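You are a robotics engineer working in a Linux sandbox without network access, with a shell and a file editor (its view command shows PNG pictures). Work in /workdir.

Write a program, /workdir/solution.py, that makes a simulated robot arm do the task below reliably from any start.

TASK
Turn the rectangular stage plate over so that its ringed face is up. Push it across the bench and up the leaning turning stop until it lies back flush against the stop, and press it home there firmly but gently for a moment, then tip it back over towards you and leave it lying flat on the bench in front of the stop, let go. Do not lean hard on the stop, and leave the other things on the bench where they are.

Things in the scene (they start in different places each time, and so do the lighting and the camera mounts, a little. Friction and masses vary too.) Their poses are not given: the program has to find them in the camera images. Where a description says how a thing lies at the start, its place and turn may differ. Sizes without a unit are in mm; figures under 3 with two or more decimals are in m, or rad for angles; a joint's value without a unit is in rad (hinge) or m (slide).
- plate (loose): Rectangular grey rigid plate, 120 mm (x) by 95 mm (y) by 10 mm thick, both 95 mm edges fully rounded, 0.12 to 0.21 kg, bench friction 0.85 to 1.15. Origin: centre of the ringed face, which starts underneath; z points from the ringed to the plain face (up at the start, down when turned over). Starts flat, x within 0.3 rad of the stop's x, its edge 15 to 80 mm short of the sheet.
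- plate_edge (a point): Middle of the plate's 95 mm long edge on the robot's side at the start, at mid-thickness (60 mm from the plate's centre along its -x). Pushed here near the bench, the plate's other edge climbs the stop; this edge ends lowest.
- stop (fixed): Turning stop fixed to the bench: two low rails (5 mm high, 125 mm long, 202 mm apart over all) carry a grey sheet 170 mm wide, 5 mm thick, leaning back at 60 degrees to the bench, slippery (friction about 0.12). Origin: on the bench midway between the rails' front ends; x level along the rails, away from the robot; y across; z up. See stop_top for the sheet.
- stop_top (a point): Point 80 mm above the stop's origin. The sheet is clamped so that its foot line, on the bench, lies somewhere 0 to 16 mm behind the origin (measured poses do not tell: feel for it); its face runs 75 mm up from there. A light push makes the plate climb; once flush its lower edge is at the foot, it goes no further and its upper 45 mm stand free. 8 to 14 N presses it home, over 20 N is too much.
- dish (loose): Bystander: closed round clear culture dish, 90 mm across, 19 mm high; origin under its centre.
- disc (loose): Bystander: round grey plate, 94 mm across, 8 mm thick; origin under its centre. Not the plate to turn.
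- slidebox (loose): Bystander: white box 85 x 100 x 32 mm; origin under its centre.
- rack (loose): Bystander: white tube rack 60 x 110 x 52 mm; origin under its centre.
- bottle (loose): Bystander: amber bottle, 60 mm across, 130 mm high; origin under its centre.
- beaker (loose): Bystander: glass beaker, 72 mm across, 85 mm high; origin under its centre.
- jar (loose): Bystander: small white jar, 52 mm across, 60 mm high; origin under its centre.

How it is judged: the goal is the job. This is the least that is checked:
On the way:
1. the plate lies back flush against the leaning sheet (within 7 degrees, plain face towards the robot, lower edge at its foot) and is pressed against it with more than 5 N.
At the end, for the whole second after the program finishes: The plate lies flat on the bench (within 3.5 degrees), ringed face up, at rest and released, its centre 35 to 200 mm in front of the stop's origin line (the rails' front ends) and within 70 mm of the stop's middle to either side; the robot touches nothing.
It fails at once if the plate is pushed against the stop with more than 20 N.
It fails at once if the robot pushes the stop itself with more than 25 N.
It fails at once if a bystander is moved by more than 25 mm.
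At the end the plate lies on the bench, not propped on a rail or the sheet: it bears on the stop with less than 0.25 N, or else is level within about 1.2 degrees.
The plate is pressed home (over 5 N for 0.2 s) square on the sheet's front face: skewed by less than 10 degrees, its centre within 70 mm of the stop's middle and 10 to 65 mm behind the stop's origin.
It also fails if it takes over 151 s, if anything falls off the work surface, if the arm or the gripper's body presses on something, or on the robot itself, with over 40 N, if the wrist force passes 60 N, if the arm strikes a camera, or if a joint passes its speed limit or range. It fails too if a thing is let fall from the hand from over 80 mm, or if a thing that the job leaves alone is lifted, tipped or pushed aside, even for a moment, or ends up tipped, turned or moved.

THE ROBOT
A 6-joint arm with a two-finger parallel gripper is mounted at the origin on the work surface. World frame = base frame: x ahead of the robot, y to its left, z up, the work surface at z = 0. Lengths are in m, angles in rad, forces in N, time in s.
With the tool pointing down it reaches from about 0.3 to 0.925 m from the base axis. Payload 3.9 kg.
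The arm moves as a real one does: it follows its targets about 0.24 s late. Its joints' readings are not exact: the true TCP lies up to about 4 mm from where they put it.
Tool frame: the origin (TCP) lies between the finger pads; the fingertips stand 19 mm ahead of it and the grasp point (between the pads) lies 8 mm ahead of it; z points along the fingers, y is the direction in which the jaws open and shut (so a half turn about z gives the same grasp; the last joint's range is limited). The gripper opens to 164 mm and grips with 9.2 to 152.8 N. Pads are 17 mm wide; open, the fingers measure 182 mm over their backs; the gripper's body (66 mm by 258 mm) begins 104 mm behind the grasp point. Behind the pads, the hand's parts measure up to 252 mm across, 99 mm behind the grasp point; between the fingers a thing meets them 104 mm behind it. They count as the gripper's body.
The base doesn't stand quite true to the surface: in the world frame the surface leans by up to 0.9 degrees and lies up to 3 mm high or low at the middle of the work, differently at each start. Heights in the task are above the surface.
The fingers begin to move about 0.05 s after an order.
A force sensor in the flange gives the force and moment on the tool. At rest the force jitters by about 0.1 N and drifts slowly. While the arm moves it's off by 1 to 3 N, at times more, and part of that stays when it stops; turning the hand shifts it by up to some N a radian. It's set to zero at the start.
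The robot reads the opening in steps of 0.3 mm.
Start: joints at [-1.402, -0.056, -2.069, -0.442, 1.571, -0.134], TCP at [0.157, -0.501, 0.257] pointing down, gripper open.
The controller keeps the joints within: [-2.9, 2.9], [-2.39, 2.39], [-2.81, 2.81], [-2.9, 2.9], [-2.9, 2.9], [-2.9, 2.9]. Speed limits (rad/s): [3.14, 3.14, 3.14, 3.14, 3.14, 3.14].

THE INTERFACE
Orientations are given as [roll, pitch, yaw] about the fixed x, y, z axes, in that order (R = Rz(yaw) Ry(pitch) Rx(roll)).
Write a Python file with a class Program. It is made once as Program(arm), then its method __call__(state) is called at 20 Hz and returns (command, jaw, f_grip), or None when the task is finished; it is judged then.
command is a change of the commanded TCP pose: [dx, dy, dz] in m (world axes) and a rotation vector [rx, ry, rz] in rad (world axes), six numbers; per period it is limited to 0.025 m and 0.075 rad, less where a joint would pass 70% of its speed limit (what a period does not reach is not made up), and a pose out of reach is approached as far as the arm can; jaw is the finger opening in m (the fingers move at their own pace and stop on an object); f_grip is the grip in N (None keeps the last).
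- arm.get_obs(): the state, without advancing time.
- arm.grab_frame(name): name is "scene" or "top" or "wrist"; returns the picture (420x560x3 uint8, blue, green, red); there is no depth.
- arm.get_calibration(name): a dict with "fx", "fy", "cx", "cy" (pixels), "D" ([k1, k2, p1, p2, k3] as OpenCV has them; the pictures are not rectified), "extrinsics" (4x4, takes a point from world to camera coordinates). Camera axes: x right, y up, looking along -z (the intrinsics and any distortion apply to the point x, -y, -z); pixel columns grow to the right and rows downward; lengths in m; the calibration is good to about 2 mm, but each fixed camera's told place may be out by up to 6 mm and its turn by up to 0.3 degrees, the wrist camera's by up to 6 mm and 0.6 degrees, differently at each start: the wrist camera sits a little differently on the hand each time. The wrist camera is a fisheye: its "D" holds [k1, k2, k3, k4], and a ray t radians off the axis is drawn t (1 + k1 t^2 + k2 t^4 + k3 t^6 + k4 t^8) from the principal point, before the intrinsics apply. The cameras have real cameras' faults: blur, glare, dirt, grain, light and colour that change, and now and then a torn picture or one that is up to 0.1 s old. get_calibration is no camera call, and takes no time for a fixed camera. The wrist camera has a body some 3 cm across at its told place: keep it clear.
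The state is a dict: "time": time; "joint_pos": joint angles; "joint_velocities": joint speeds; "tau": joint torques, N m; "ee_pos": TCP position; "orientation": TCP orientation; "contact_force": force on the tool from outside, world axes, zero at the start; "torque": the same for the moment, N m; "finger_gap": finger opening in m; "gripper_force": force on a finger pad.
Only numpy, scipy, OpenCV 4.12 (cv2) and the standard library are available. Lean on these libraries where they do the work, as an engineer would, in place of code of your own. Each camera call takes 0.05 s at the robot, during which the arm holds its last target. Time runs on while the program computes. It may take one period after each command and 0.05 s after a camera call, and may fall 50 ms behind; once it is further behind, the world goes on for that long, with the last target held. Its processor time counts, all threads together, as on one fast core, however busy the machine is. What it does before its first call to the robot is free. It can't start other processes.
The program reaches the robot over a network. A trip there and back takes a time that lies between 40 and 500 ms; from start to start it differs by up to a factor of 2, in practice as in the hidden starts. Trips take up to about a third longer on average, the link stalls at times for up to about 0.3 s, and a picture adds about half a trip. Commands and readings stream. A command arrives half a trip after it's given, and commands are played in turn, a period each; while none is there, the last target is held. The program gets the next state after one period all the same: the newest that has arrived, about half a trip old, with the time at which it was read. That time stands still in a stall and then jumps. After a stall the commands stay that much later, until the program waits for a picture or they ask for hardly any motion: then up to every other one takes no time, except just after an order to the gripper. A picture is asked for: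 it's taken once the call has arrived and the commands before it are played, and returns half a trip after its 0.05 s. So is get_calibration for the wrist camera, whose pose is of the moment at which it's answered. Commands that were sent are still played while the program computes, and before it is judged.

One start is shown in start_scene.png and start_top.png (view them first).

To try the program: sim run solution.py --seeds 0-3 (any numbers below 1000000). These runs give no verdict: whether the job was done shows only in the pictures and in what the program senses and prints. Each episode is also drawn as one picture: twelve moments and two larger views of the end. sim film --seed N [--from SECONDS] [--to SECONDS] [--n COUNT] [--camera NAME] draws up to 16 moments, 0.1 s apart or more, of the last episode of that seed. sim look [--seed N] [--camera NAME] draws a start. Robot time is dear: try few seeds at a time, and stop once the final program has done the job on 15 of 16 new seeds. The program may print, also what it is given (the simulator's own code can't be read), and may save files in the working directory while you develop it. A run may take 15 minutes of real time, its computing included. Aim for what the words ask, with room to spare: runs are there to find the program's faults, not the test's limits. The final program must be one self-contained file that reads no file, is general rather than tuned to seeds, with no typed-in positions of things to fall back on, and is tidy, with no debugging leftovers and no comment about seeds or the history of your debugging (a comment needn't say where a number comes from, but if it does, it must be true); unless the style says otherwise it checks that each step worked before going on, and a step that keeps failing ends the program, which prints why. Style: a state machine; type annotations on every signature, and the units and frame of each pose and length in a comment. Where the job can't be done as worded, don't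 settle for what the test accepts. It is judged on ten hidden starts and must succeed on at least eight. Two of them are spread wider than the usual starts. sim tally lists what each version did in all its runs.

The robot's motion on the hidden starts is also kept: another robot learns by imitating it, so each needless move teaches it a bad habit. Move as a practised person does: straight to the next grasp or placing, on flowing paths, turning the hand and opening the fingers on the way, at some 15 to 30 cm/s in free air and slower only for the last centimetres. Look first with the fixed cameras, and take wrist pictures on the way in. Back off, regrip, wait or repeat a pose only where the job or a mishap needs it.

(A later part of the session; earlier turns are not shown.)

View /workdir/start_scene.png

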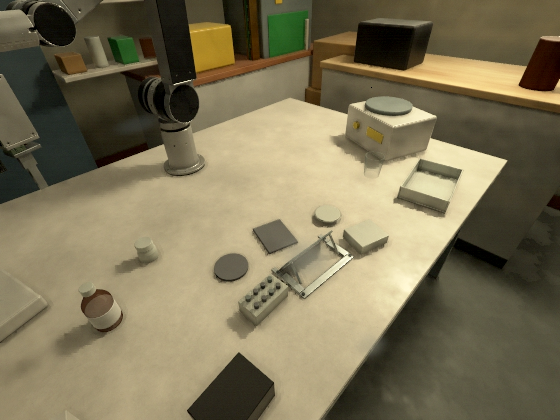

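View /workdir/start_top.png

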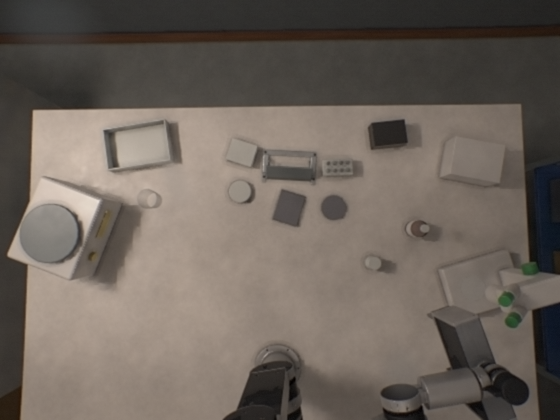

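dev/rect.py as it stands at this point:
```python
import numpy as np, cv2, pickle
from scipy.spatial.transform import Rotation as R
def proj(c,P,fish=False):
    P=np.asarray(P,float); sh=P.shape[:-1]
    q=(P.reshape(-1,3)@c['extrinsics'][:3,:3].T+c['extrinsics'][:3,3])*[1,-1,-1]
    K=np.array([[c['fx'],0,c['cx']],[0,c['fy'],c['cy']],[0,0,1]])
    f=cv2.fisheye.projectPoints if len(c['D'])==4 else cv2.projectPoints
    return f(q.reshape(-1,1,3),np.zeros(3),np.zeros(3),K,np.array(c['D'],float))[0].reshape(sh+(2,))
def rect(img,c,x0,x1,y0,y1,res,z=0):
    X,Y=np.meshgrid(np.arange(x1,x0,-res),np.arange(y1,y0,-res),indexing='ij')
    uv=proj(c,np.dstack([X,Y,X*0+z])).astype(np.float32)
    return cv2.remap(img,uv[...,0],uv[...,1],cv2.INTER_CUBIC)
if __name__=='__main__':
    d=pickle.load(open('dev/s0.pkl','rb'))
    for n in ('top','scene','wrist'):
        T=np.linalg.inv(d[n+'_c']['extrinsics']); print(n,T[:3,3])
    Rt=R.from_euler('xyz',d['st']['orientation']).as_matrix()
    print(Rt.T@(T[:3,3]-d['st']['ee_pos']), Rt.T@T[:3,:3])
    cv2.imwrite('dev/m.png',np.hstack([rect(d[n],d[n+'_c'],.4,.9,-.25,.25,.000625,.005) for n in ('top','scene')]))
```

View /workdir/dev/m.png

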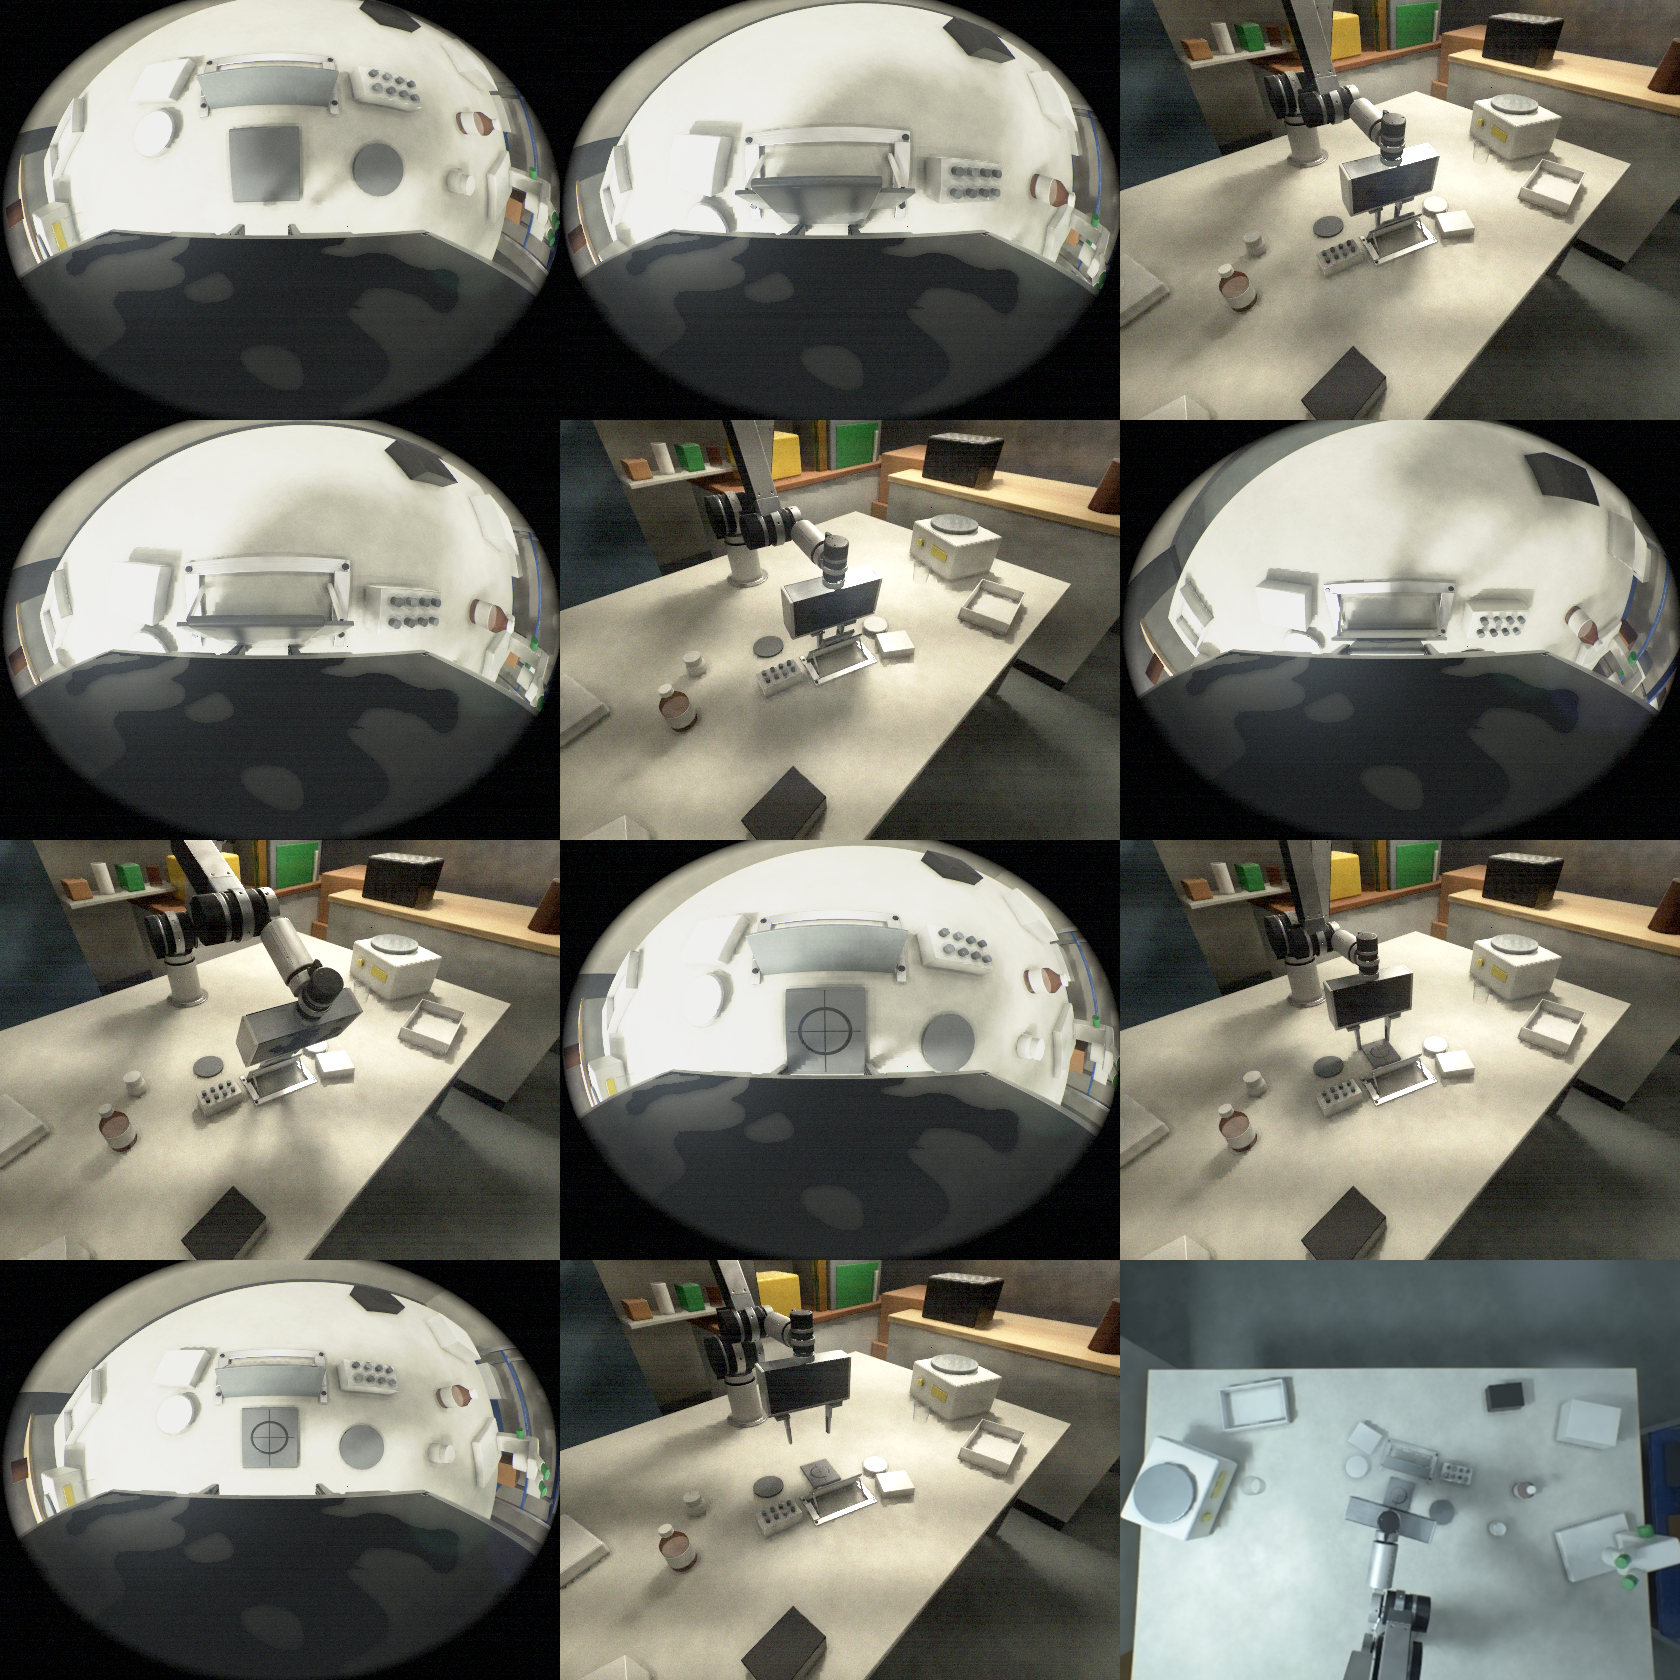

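```bash
cd /workdir; mkdir -p dev/top; cp pics/look_2.png dev/top/1.png; for s in 2 3 4 5 6 7 8 9 10 11 12; do cp pics/look_$((s+2)).png dev/top/$s.png; done
time (for s in $(seq 13 48); do f=$(sim look --seed $s --camera top | awk '{print $2}'); mv $f dev/top/$s.png; done)
python3 -c "
import sys; sys.path.insert(0,'dev')
from rect import *
c=pickle.load(open('dev/s0.pkl','rb'))['top_c']
I=[rect(cv2.imread('dev/top/%d.png'%s),c,.35,.87,-.26,.26,.002,.005)[:260,:260] for s in range(1,49)]
cv2.imwrite('dev/m.png',np.vstack([np.hstack(I[i:i+8]) for i in range(0,48,8)]))
"
```

View /workdir/dev/m.png

```text

real	0m59.727s
user	0m1.014s
sys	0m0.261s
```

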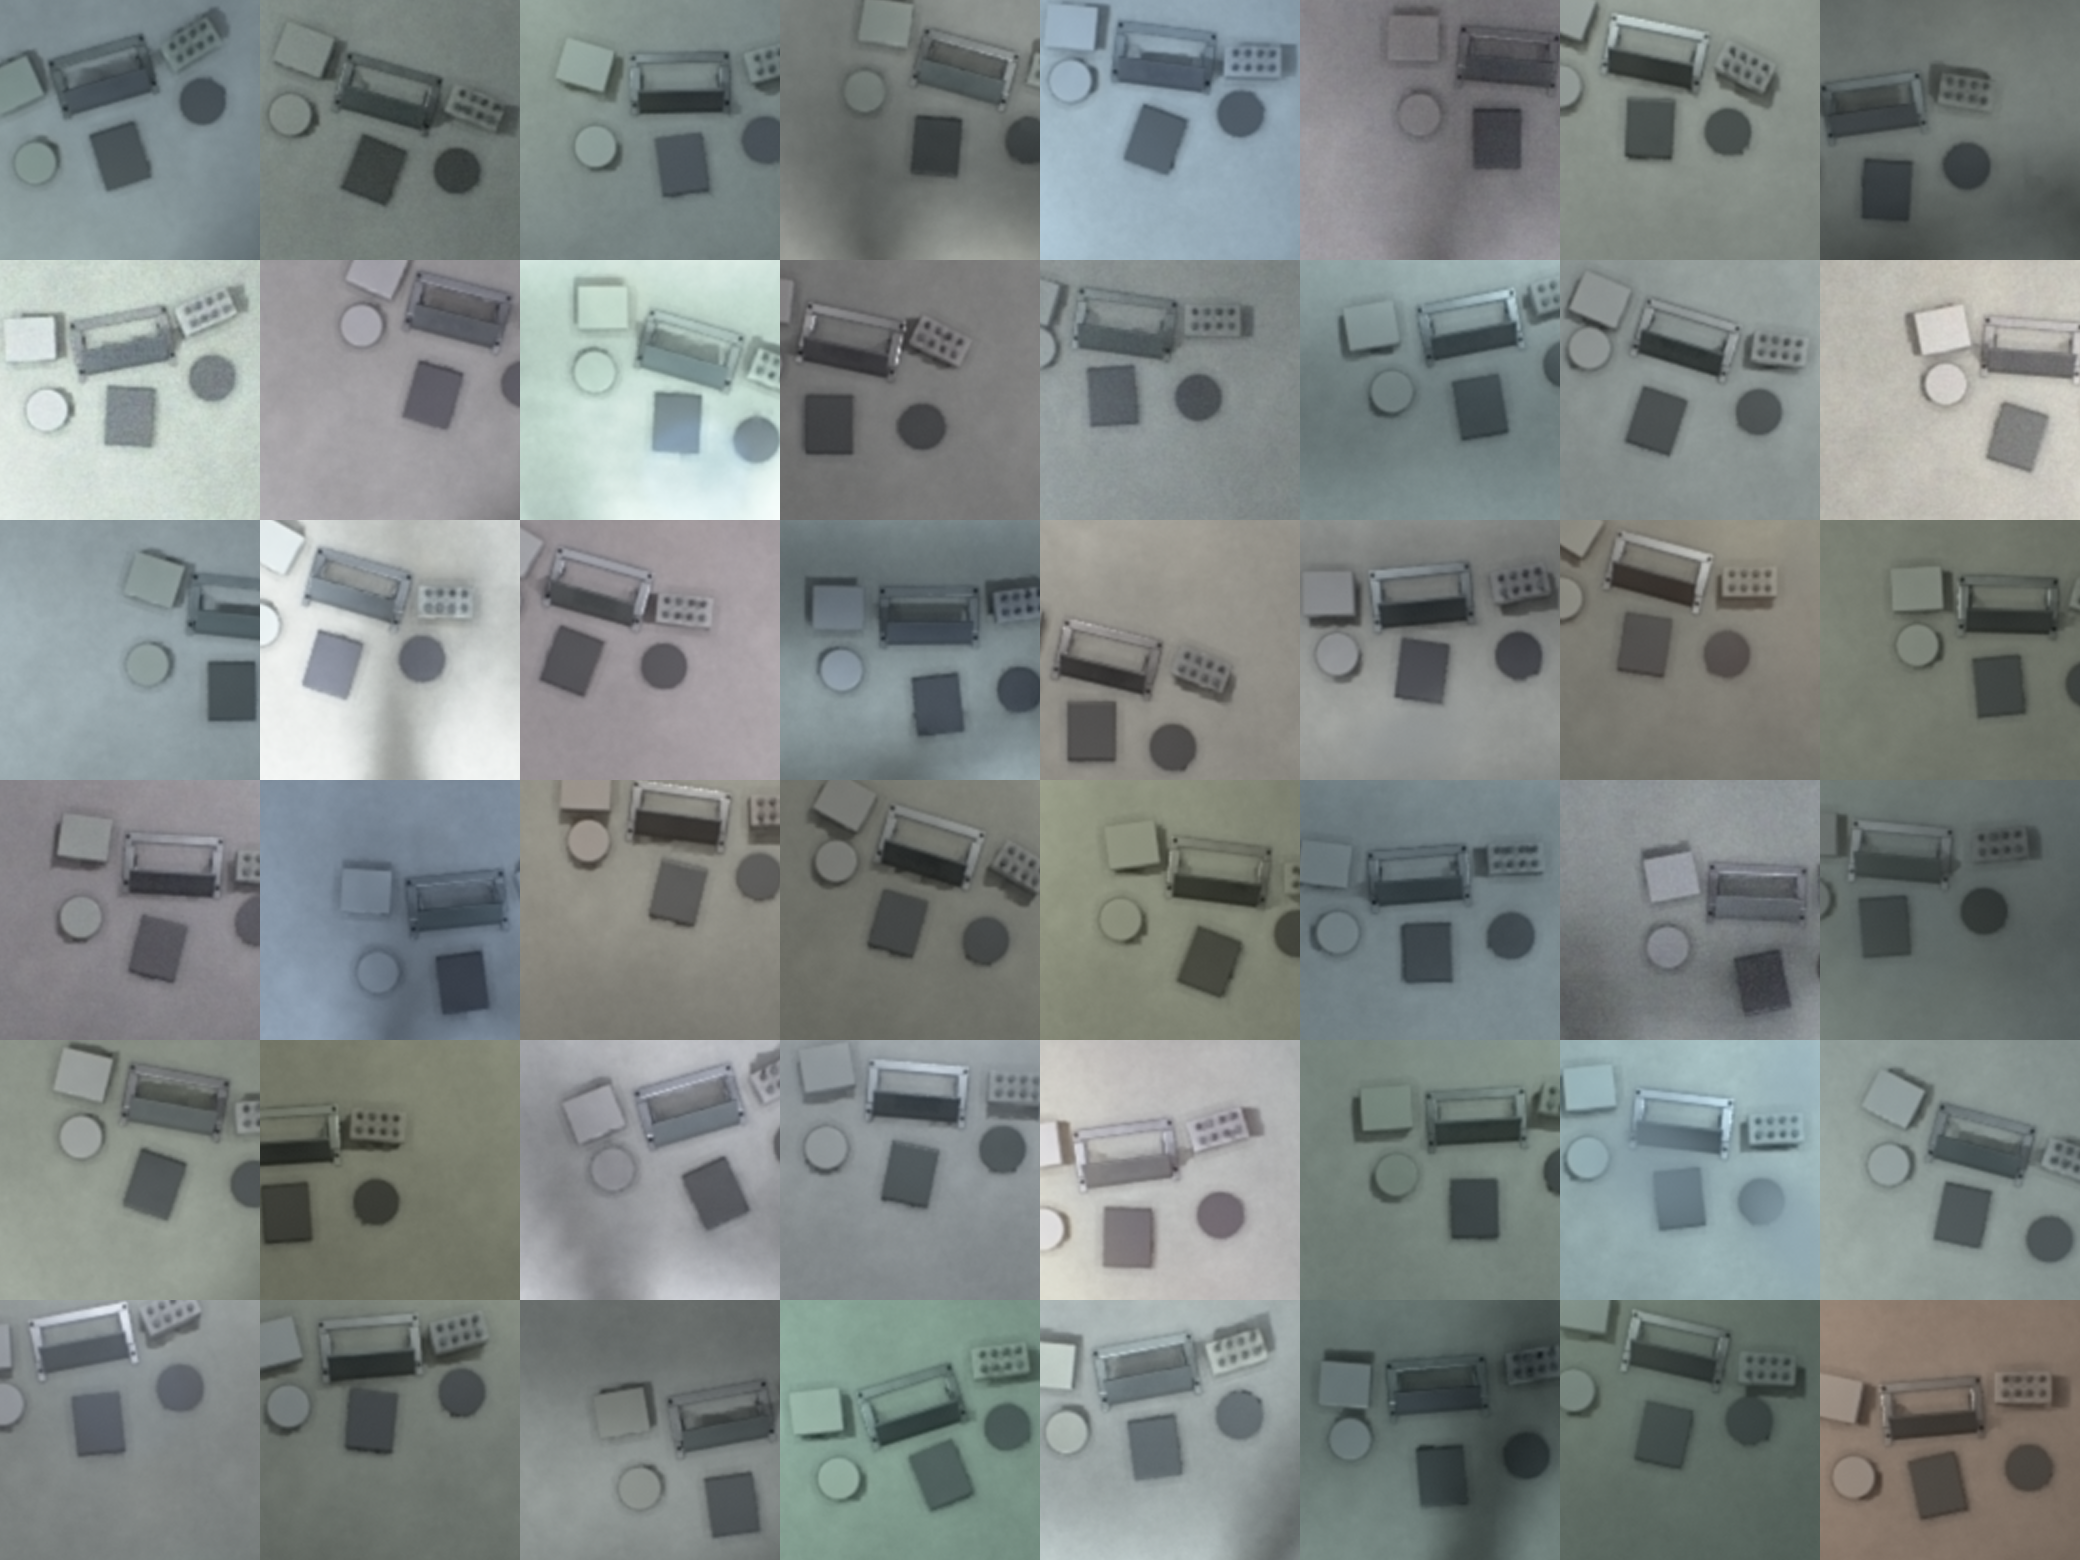

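```bash
cd /workdir; cat > dev/p1.py <<'E'
"""Turn the stage plate over against the leaning turning stop.

The fingertips push the plate up the sheet and press it home. The hand then pinches the plate's
free top end, swings it past the vertical and lowers it, letting it pivot between the pads.

Lengths are in m, angles in rad, forces in N and times in s. Frames:
  world  the robot's base frame;
  tool   origin at the TCP, z along the fingers, x towards the wrist camera;
  plate  origin on the bench under the plate's centre, x along its length, z up;
  foot   origin in the middle of the sheet's foot line, x level into the stop, z up.
"""
from __future__ import annotations

from collections import deque
from dataclasses import dataclass, replace
from enum import Enum, auto
from typing import Any, Callable, Generator, Optional

import cv2
import numpy as np
from scipy.interpolate import BPoly, PchipInterpolator
from scipy.ndimage import map_coordinates
from scipy.optimize import least_squares
from scipy.spatial.transform import Rotation, Slerp

Array = np.ndarray

# The things (m, rad).
PLATE_LENGTH = 0.120
PLATE_WIDTH = 0.095
EDGE_RADIUS = 0.005
RING_RADIUS = 0.030
SHEET_WIDTH = 0.170
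SHEET_LENGTH = 0.075
SHEET_ANGLE = np.radians(60)

UP = np.array([0.0, 0.0, 1.0])


# ------------------------------------------------------------------------------------- geometry

@dataclass(frozen=True)
class Frame:
    """A level frame on the bench: origin (m, world) and heading of its x axis (rad, world)."""
    origin: Array
    yaw: float

    @property
    def rotation(self) -> Rotation:
        return Rotation.from_euler("z", self.yaw)

    def to_world(self, points: Any) -> Array:
        """Points (m, this frame) in the world frame."""
        return self.origin + self.rotation.apply(points)

    def to_local(self, points: Any) -> Array:
        """Points (m, world) in this frame."""
        return self.rotation.inv().apply(points - self.origin)

    def moved(self, change: Array) -> Frame:
        """This frame after a change [dx, dy, dz (m, world), dyaw (rad)]."""
        return Frame(self.origin + change[:3], self.yaw + change[3])


@dataclass(frozen=True)
class Outline:
    """Points on a dark thing's outline (m, its own frame) and unit vectors out of it."""
    points: Array
    outward: Array

    @staticmethod
    def of_sides(sides: list[tuple[Any, Any, Any]]) -> Outline:
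        """Sample straight sides, each given as (start, end, outward), every 4 mm."""
        points, outward = [], []
        for start, end, direction in sides:
            count = round(float(np.linalg.norm(np.subtract(end, start))) / 0.004)
            points.append(np.linspace(start, end, count + 1)[1:-1])
            outward.append(np.tile(direction, (count - 1, 1)))
        return Outline(np.vstack(points), np.vstack(outward).astype(float))


def plate_outline() -> Outline:
    """The flat plate seen from above (plate frame)."""
    x, y, top = PLATE_LENGTH / 2, PLATE_WIDTH / 2, 2 * EDGE_RADIUS
    ends = [((s * x, -y, EDGE_RADIUS), (s * x, y, EDGE_RADIUS), (s, 0, 0)) for s in (-1, 1)]
    flanks = [((-x, s * y, top), (x, s * y, top), (0, s, 0)) for s in (-1, 1)]
    return Outline.of_sides(ends + flanks)


def sheet_outline() -> Outline:
    """The sheet's foot line and its two sloping sides (foot frame)."""
    x, z = SHEET_LENGTH * np.cos(SHEET_ANGLE), SHEET_LENGTH * np.sin(SHEET_ANGLE)
    y = SHEET_WIDTH / 2
    slopes = [((0, s * y, 0), (x, s * y, z), (0, s, 0)) for s in (-1, 1)]
    return Outline.of_sides([((0, -y, 0), (0, y, 0), (-1, 0, 0))] + slopes)


PLATE, SHEET = plate_outline(), sheet_outline()


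# ----------------------------------------------------------------------------------- perception

class View:
    """One picture with its camera's calibration."""

    def __init__(self, picture: Array, calibration: dict[str, Any]) -> None:
        grey = cv2.cvtColor(picture, cv2.COLOR_BGR2GRAY).astype(np.float32)
        self.grey = cv2.GaussianBlur(grey, (0, 0), 0.7)
        self.extrinsics = np.asarray(calibration["extrinsics"])  # world to camera
        self.distortion = np.asarray(calibration["D"], float)
        self.intrinsics = np.array([[calibration["fx"], 0, calibration["cx"]],
                                    [0, calibration["fy"], calibration["cy"]], [0, 0, 1]])

    def project(self, points: Array) -> Array:
        """Pixels (column, row) of points (m, world)."""
        rays = (points @ self.extrinsics[:3, :3].T + self.extrinsics[:3, 3]) * [1, -1, -1]
        lens = cv2.fisheye if len(self.distortion) == 4 else cv2
        pixels = lens.projectPoints(rays.reshape(-1, 1, 3), np.zeros(3), np.zeros(3),
                                    self.intrinsics, self.distortion)[0]
        return pixels.reshape(*points.shape[:-1], 2)

    def sample(self, pixels: Array) -> Array:
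        """Brightness at pixels (column, row)."""
        return map_coordinates(self.grey, [pixels[..., 1], pixels[..., 0]], order=1, mode="nearest")

    def search(self, outline: Outline, around: Frame, reach: tuple[float, float],
               turn: float) -> tuple[Frame, float]:
        """The best place for an outline within reach (m, along x and y of `around`) and turn (rad)
        of `around`, and its score, which is 1 where every edge is sharp and faces the right way."""
        cell = 0.0025  # m per cell of the bench map
        rim = int(np.linalg.norm(outline.points[:, :2], axis=1).max() / cell) + 2
        half = np.round(np.array(reach) / cell).astype(int)
        grid = np.mgrid[-half[0] - rim:half[0] + rim + 1, -half[1] - rim:half[1] + rim + 1] * cell
        local = np.c_[grid.reshape(2, -1).T, np.full(grid[0].size, EDGE_RADIUS)]
        bench = self.sample(self.project(around.to_world(local))).reshape(grid[0].shape)
        slope = np.dstack(np.gradient(cv2.GaussianBlur(np.log(bench + 10), (0, 0), 1.0)))
        slope /= np.linalg.norm(slope, axis=2, keepdims=True) + 0.015

        best, best_score = around, -np.inf
        for yaw in np.linspace(-turn, turn, 2 * round(turn / 0.04) + 1):
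            rotation = Rotation.from_euler("z", yaw)
            cells = np.round(rotation.apply(outline.points)[:, :2] / cell).astype(int) + rim
            template = np.zeros((2 * rim + 1, 2 * rim + 1, 2), np.float32)
            np.add.at(template, tuple(cells.T), rotation.apply(outline.outward)[:, :2] / len(cells))
            scores = cv2.matchTemplate(slope, template, cv2.TM_CCORR)
            _, score, _, (column, row) = cv2.minMaxLoc(scores)
            if score > best_score:
                offset = [(row - half[0]) * cell, (column - half[1]) * cell, 0]
                best, best_score = Frame(around.to_world(offset), around.yaw + yaw), score
        return best, best_score

    def edges(self, outline: Outline, frame: Frame, span: float) -> tuple[Array, Array]:
        """The steepest dark-to-bright step within span pixels of each point of a placed outline:
        its pixel, and the unit normal there."""
        def shifted(offset: Array) -> Array:
            return self.project(frame.to_world(outline.points + 0.001 * offset))

        pixels = shifted(np.zeros(3))
        ...
E
echo
```

```bash
cd /workdir; python3 - <<'E'
s=open('dev/p1.py').read()
s=s[:s.index('    def edges(')]
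s=s.replace('''    """Points on a dark thing's outline (m, its own frame) and unit vectors out of it."""
    points: Array
    outward: Array
''','''    """Points on a dark thing's outline (m, its own frame), with unit vectors along and out of it."""
    points: Array
    along: Array
    outward: Array
''').replace('''        points, outward = [], []
        for start, end, direction in sides:
            count = round(float(np.linalg.norm(np.subtract(end, start))) / 0.004)
            points.append(np.linspace(start, end, count + 1)[1:-1])
            outward.append(np.tile(direction, (count - 1, 1)))
        return Outline(np.vstack(points), np.vstack(outward).astype(float))
''','''        rows = []
        for start, end, outward in np.array(sides, float):
            length = float(np.linalg.norm(end - start))
            inner_points = np.linspace(start, end, round(length / 0.004) + 1)[1:-1]
            rows += [(point, (end - start) / length, outward) for point in inner_points]
        return Outline(*np.array(rows).transpose(1, 0, 2))
''')
s+='''    def edges(self, outline: Outline, frame: Frame, span: float) -> tuple[Array, Array]:
        """The steepest dark-to-bright step within span pixels of each point of a placed outline:
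        its pixel, and the outline's unit normal there."""
        pixels, ahead, outside = (self.project(frame.to_world(outline.points + 0.001 * offset))
                                  for offset in (np.zeros(3), outline.along, outline.outward))
        normals = (ahead - pixels) @ [[0, 1], [-1, 0]]
        normals *= np.sign(np.sum(normals * (outside - pixels), axis=1))[:, None]
        normals /= np.linalg.norm(normals, axis=1, keepdims=True)
        steps = np.arange(-span, span + 0.05, 0.1)
        probes = pixels[:, None] + steps[:, None] * normals[:, None]
        rise = self.sample(probes + 0.6 * normals[:, None]) - self.sample(probes - 0.6 * normals[:, None])
        return probes[np.arange(len(probes)), rise.argmax(axis=1)], normals

    def fit(self, outline: Outline, frame: Frame, height_play: float) -> tuple[Frame, float]:
        """Settle an outline on the picture's edges, trusting its height to about height_play (m).
        Also returns the share of its points that end within a pixel of an edge."""
        change = np.zeros(4)
        for span in (4.0, 2.5, 2.5):
            targets, normals = self.edges(outline, frame.moved(change), span)

            def misfit(trial: Array) -> Array:
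                pixels = self.project(frame.moved(trial).to_world(outline.points))
                return np.r_[np.sum((pixels - targets) * normals, axis=1), 0.3 * trial[2] / height_play]

            result = least_squares(misfit, change, loss="soft_l1", f_scale=0.3, xtol=1e-4, ftol=1e-4,
                                   x_scale=[0.001, 0.001, height_play, 0.01])
            change = result.x
        return frame.moved(change), float(np.mean(np.abs(result.fun) < 1.0))

    def find(self, outline: Outline, around: Frame, reach: tuple[float, float], turn: float,
             height_play: float = 1e-5) -> Optional[Frame]:
        """Search for an outline and fit it; None if the picture doesn't bear it out."""
        rough, score = self.search(outline, around, reach, turn)
        frame, support = self.fit(outline, rough, height_play)
        self.dbg = getattr(self, 'dbg', []) + [round(score, 2), round(support, 2)]
        return frame if score > 0.3 and support > 0.6 else None

    def find_foot(self, plate: Frame) -> Optional[Frame]:
        """The sheet's foot frame, ahead of the flat plate."""
        ahead = Frame(plate.to_world([PLATE_LENGTH / 2 + 0.065, 0, 0]), plate.yaw)
        return self.find(SHEET, ahead, (0.065, 0.09), 0.52)

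    def shows_ring(self, plate: Frame) -> bool:
        """Whether the dark ring runs all round the middle of the flat plate's upper face."""
        angles = np.linspace(0, 2 * np.pi, 60, endpoint=False)
        radii = RING_RADIUS + np.linspace(-0.008, 0.008, 17)
        points = np.array([(r * np.cos(a), r * np.sin(a), 2 * EDGE_RADIUS) for a in angles for r in radii])
        spokes = self.sample(self.project(plate.to_world(points))).reshape(len(angles), -1)
        self.dbg += [np.median(spokes / spokes[:, [0, -1]].mean(axis=1)[:,None],axis=0).round(2)]
        return bool(np.median(spokes[:, 4:-4].min(axis=1) / spokes[:, [0, -1]].mean(axis=1)) < 0.88)
'''
open('dev/p1.py','w').write(s)
E
cat > dev/t1.py <<'E'
import sys,time,pickle; sys.path.insert(0,'dev')
from p1 import *
np.set_printoptions(precision=1,suppress=True,linewidth=200)
c=pickle.load(open('dev/s0.pkl','rb'))['top_c']
T=[]
def draw(im,v,items,k=3,half=60):
    big=cv2.resize(im,None,fx=k,fy=k,interpolation=cv2.INTER_CUBIC); C=[]
    for o,f in items:
        if f is None: continue
        p=(v.project(f.to_world(o.points))+.5)*k; C.append(p.mean(0))
        for q in p[::2].astype(int): cv2.circle(big,tuple(q),1,(0,0,255),-1)
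    return cv2.getRectSubPix(big,(2*half*k,2*half*k),tuple(np.mean(C,0)) if C else (280*k,200*k))
for s in range(1,49):
    im=cv2.imread('dev/top/%d.png'%s); t=time.process_time(); v=View(im,c)
    p=v.find(PLATE,Frame(np.array([.55,0,0]),0),(.25,.35),.8); f=p and v.find_foot(p)
    print(s,v.dbg,'%.2fs'%(time.process_time()-t),*([p.origin*1e3,f.origin*1e3,'%.2f'%f.yaw,f.to_local(p.origin)*1e3,'%.2f'%(p.yaw-f.yaw)] if f else []))
    T.append(draw(im,v,[(PLATE,p),(SHEET,f)],3,42))
cv2.imwrite('dev/m.png',np.vstack([np.hstack(T[i:i+8]) for i in range(0,48,8)]))
L,P=pickle.load(open('dev/e2.pkl','rb'))
for i in (0,-3):
    v=View(P[i][1],P[i][2]); p=v.find(PLATE,Frame(np.array([.48,0,0]),-.3),(.04,.04),.2,.01); f=v.find_foot(p); print(v.shows_ring(p),p,f,[np.array(d)*100 for d in v.dbg])
E
python3 dev/t1.py
```

View /workdir/dev/m.png

```text
1 [0.84, 0.97, 0.66, 0.74] 0.31s [559.   19.5   0. ] [667.   26.5   0. ] 0.28 [-105.8   23.1   -0. ] 0.03
2 [0.85, 0.9, 0.66, 0.68] 0.26s [530.8  31.    0. ] [628.3   5.7   0. ] -0.27 [-100.7   -1.2   -0. ] -0.11
3 [0.81, 0.99, 0.82, 0.81] 0.28s [541.2 -64.2   0. ] [644.9 -63.    0. ] 0.02 [-103.6    1.1   -0. ] 0.11
4 [0.84, 1.0, 0.65, 0.71] 0.29s [578.4 -52.2   0. ] [733.2 -97.5   0. ] -0.27 [-161.2    2.7   -0. ] 0.18
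5 [0.83, 0.94, 0.71, 0.79] 0.27s [591.7  28.5   0. ] [694.7   6.    0. ] -0.13 [-105.     8.9   -0. ] -0.21
6 [0.84, 1.0, 0.69, 0.59] 0.27s
7 [0.85, 0.96, 0.88, 0.97] 0.27s [613.7  80.6   0. ] [708.9  82.5   0. ] -0.20 [-92.8 -21.2   0. ] 0.16
8 [0.83, 0.94, 0.73, 0.6] 0.28s [491.1 126.5   0. ] [606.2 148.8   0. ] 0.15 [-117.1   -5.1   -0. ] -0.20
9 [0.81, 0.93, 0.66, 0.67] 0.27s [558.2   0.5   0. ] [658.3 -11.    0. ] 0.19 [-96.2  30.    0. ] -0.25
10 [0.82, 0.99, 0.64, 0.65] 0.27s [600.9 -85.7   0. ] [ 759.6 -141.8    0. ] -0.24 [-167.5   16.1   -0. ] -0.04
11 [0.81, 1.0, 0.66, 0.78] 0.26s [545.4 -53.    0. ] [635.7 -49.6   0. ] -0.28 [-85.9 -28.   -0. ] 0.22
12 [0.84, 1.0, 0.75, 0.76] 0.27s [542.3 163.    0. ] [651.5 129.3   0. ] -0.21 [-113.8   10.6   -0. ] 0.20
13 [0.82, 1.0, 0.64, 0.62] 0.27s [599.2 114.8   0. ] [680.9  84.4   0. ] -0.13 [-84.9  19.6  -0. ] 0.20
14 [0.83, 1.0, 0.84, 0.94] 0.27s [576.3 -99.3   0. ] [685.5 -90.4   0. ] 0.19 [-108.9   12.     0. ] -0.03
15 [0.86, 1.0, 0.88, 0.95] 0.27s [548.7  67.5   0. ] [661.3  24.6  -0. ] -0.30 [-120.3    8.3    0. ] -0.02
16 [0.82, 0.93, 0.69, 0.72] 0.28s [ 517.3 -133.2    0. ] [ 640.3 -154.9    0. ] -0.08 [-124.4   11.2   -0. ] -0.21
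17 [0.86, 1.0, 0.64, 0.81] 0.29s [ 528.7 -202.3    0. ] [ 637.2 -193.3    0. ] -0.09 [-107.2  -19.3    0. ] 0.10
18 [0.82, 1.0, 0.67, 0.86] 0.28s [582.  114.3   0. ] [682.   59.4   0. ] -0.28 [-111.4   24.6    0. ] -0.01
19 [0.84, 0.93, 0.66, 0.59] 0.28s
20 [0.85, 0.97, 0.67, 0.58] 0.28s
21 [0.85, 1.0, 0.84, 0.91] 0.28s [448.1 156.8   0. ] [540.7 137.2   0. ] -0.23 [-94.6  -2.   -0. ] 0.23
22 [0.85, 1.0, 0.86, 0.95] 0.28s [568.9  16.3   0. ] [661.8  11.5   0. ] 0.10 [-92.   13.7  -0. ] -0.23
23 [0.8, 1.0, 0.88, 0.99] 0.29s [621.2  90.8   0. ] [718.2  77.3   0. ] -0.26 [-97.2 -12.4   0. ] 0.12
24 [0.83, 1.0, 0.76, 0.83] 0.28s [538.5 -97.1   0. ] [ 644.3 -116.     0. ] -0.03 [-106.4   15.2   -0. ] 0.13
25 [0.81, 1.0, 0.84, 0.91] 0.28s [532.8 -54.8   0. ] [640.3 -80.9   0. ] -0.06 [-108.9   19.8    0. ] -0.18
26 [0.84, 1.0, 0.67, 0.81] 0.29s [ 465.7 -143.2   -0. ] [ 574.7 -137.6    0. ] 0.10 [-109.1    5.    -0. ] 0.03
27 [0.81, 0.93, 0.85, 0.88] 0.29s [645.7 -55.6   0. ] [745.6 -52.5   0. ] -0.01 [-99.8  -4.5   0. ] -0.22
28 [0.82, 0.96, 0.85, 0.62] 0.27s [583.1  24.9   0. ] [673.6 -16.2   0. ] -0.40 [-99.3   2.2   0. ] 0.13
29 [0.83, 0.83, 0.84, 0.88] 0.27s [506.7 -79.5   0. ] [626.6 -88.    0. ] -0.13 [-120.    -6.6   -0. ] -0.23
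30 [0.84, 0.78, 0.71, 0.86] 0.27s [525.8   7.2   0. ] [624.7  19.3   0. ] 0.08 [-99.6  -4.3  -0. ] -0.05
31 [0.82, 0.96, 0.67, 0.81] 0.27s [ 465.1 -143.3    0. ] [ 637.3 -120.2    0. ] -0.04 [-171.1  -30.5   -0. ] 0.24
32 [0.8, 1.0, 0.73, 0.85] 0.27s [577.9 130.2   0. ] [670.3 103.    0. ] -0.09 [-94.4  19.2  -0. ] 0.15
33 [0.84, 0.95, 0.74, 0.77] 0.27s [582.2 -48.5   0. ] [741.9 -93.    0. ] -0.18 [-165.    15.9   -0. ] -0.14
34 [0.85, 1.0, 0.83, 0.9] 0.27s [524.5 207.5   0. ] [622.6 197.3   0. ] 0.06 [-97.4  15.9  -0. ] 0.01
35 [0.84, 0.89, 0.74, 0.86] 0.28s [ 564.1 -129.9    0. ] [725.8 -84.7   0. ] 0.28 [-167.9    1.    -0. ] 0.15
36 [0.83, 1.0, 0.87, 0.95] 0.28s [601.9   0.6   0. ] [712.2  -9.9   0. ] -0.09 [-110.8    0.6    0. ] -0.12
37 [0.8, 0.81, 0.61, 0.77] 0.28s [475.2  84.2   0. ] [584.6  77.9   0. ] 0.14 [-107.4   21.5   -0. ] -0.16
38 [0.86, 1.0, 0.85, 0.91] 0.28s [533.2 -87.3   0. ] [664.3 -94.7   0. ] 0.06 [-130.4   15.1    0. ] -0.05
39 [0.74, 0.97, 0.72, 0.94] 0.28s [553.2  22.    0. ] [652.1  24.3   0. ] -0.11 [-98.  -13.5   0. ] 0.22
40 [0.85, 1.0, 0.71, 0.69] 0.28s [520.6 -24.9   0. ] [612.4 -50.4   0. ] -0.26 [-95.3   1.1  -0. ] 0.06
41 [0.78, 0.98, 0.82, 0.96] 0.28s [622.6  63.6   0. ] [740.   85.3   0. ] 0.19 [-119.4    0.7   -0. ] -0.08
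42 [0.8, 0.9, 0.87, 0.97] 0.27s [627.9  38.2   0. ] [715.1  34.1   0. ] 0.08 [-86.5  11.3  -0. ] -0.17
43 [0.83, 0.95, 0.65, 0.69] 0.27s [ 461.4 -163.3    0. ] [ 582.7 -164.3    0. ] 0.18 [-119.2   23.1   -0. ] -0.04
44 [0.8, 0.89, 0.82, 0.78] 0.27s [520.1 -62.2   0. ] [602.7 -23.    0. ] 0.30 [-90.5 -13.4  -0. ] 0.09
45 [0.8, 0.92, 0.68, 0.73] 0.27s [576.4  30.4   0. ] [724.1  46.4   0. ] 0.19 [-148.1   12.     0. ] -0.06
46 [0.81, 0.99, 0.72, 0.85] 0.28s [519.4 -23.    0. ] [646.  -16.5   0. ] 0.08 [-126.7    3.2   -0. ] 0.01
47 [0.76, 0.86, 0.86, 1.0] 0.27s [600.5  52.2   0. ] [722.8  38.5   0. ] -0.22 [-122.4  -13.3    0. ] 0.01
48 [0.8, 0.72, 0.8, 0.88] 0.27s [500.   24.3   0. ] [598.   30.9   0. ] 0.09 [-98.2   1.9  -0. ] 0.13
False Frame(origin=array([ 0.5, -0. ,  0. ]), yaw=np.float64(-0.276296546018652)) Frame(origin=array([ 0.6, -0.1,  0. ]), yaw=np.float64(-0.30030295952884256)) [np.float64(79.0), np.float64(90.0), np.float64(57.99999999999999), np.float64(65.0), array([100., 100., 100.,  99.,  99.,  99., 100., 100., 100., 100., 101., 101., 101., 101., 101., 101., 100.], dtype=float32)]
True Frame(origin=array([ 0.5, -0. ,  0. ]), yaw=np.float64(-0.2885774237205677)) Frame(origin=array([ 0.6, -0.1,  0. ]), yaw=np.float64(-0.2999975230450134)) [np.float64(77.0), np.float64(79.0), np.float64(56.99999999999999), np.float64(62.0), array([ 98.,  98.,  97.,  95.,  89.,  80.,  71.,  70.,  71.,  75.,  84.,  94.,  99., 100., 102., 102., 102.], dtype=float32)]
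```

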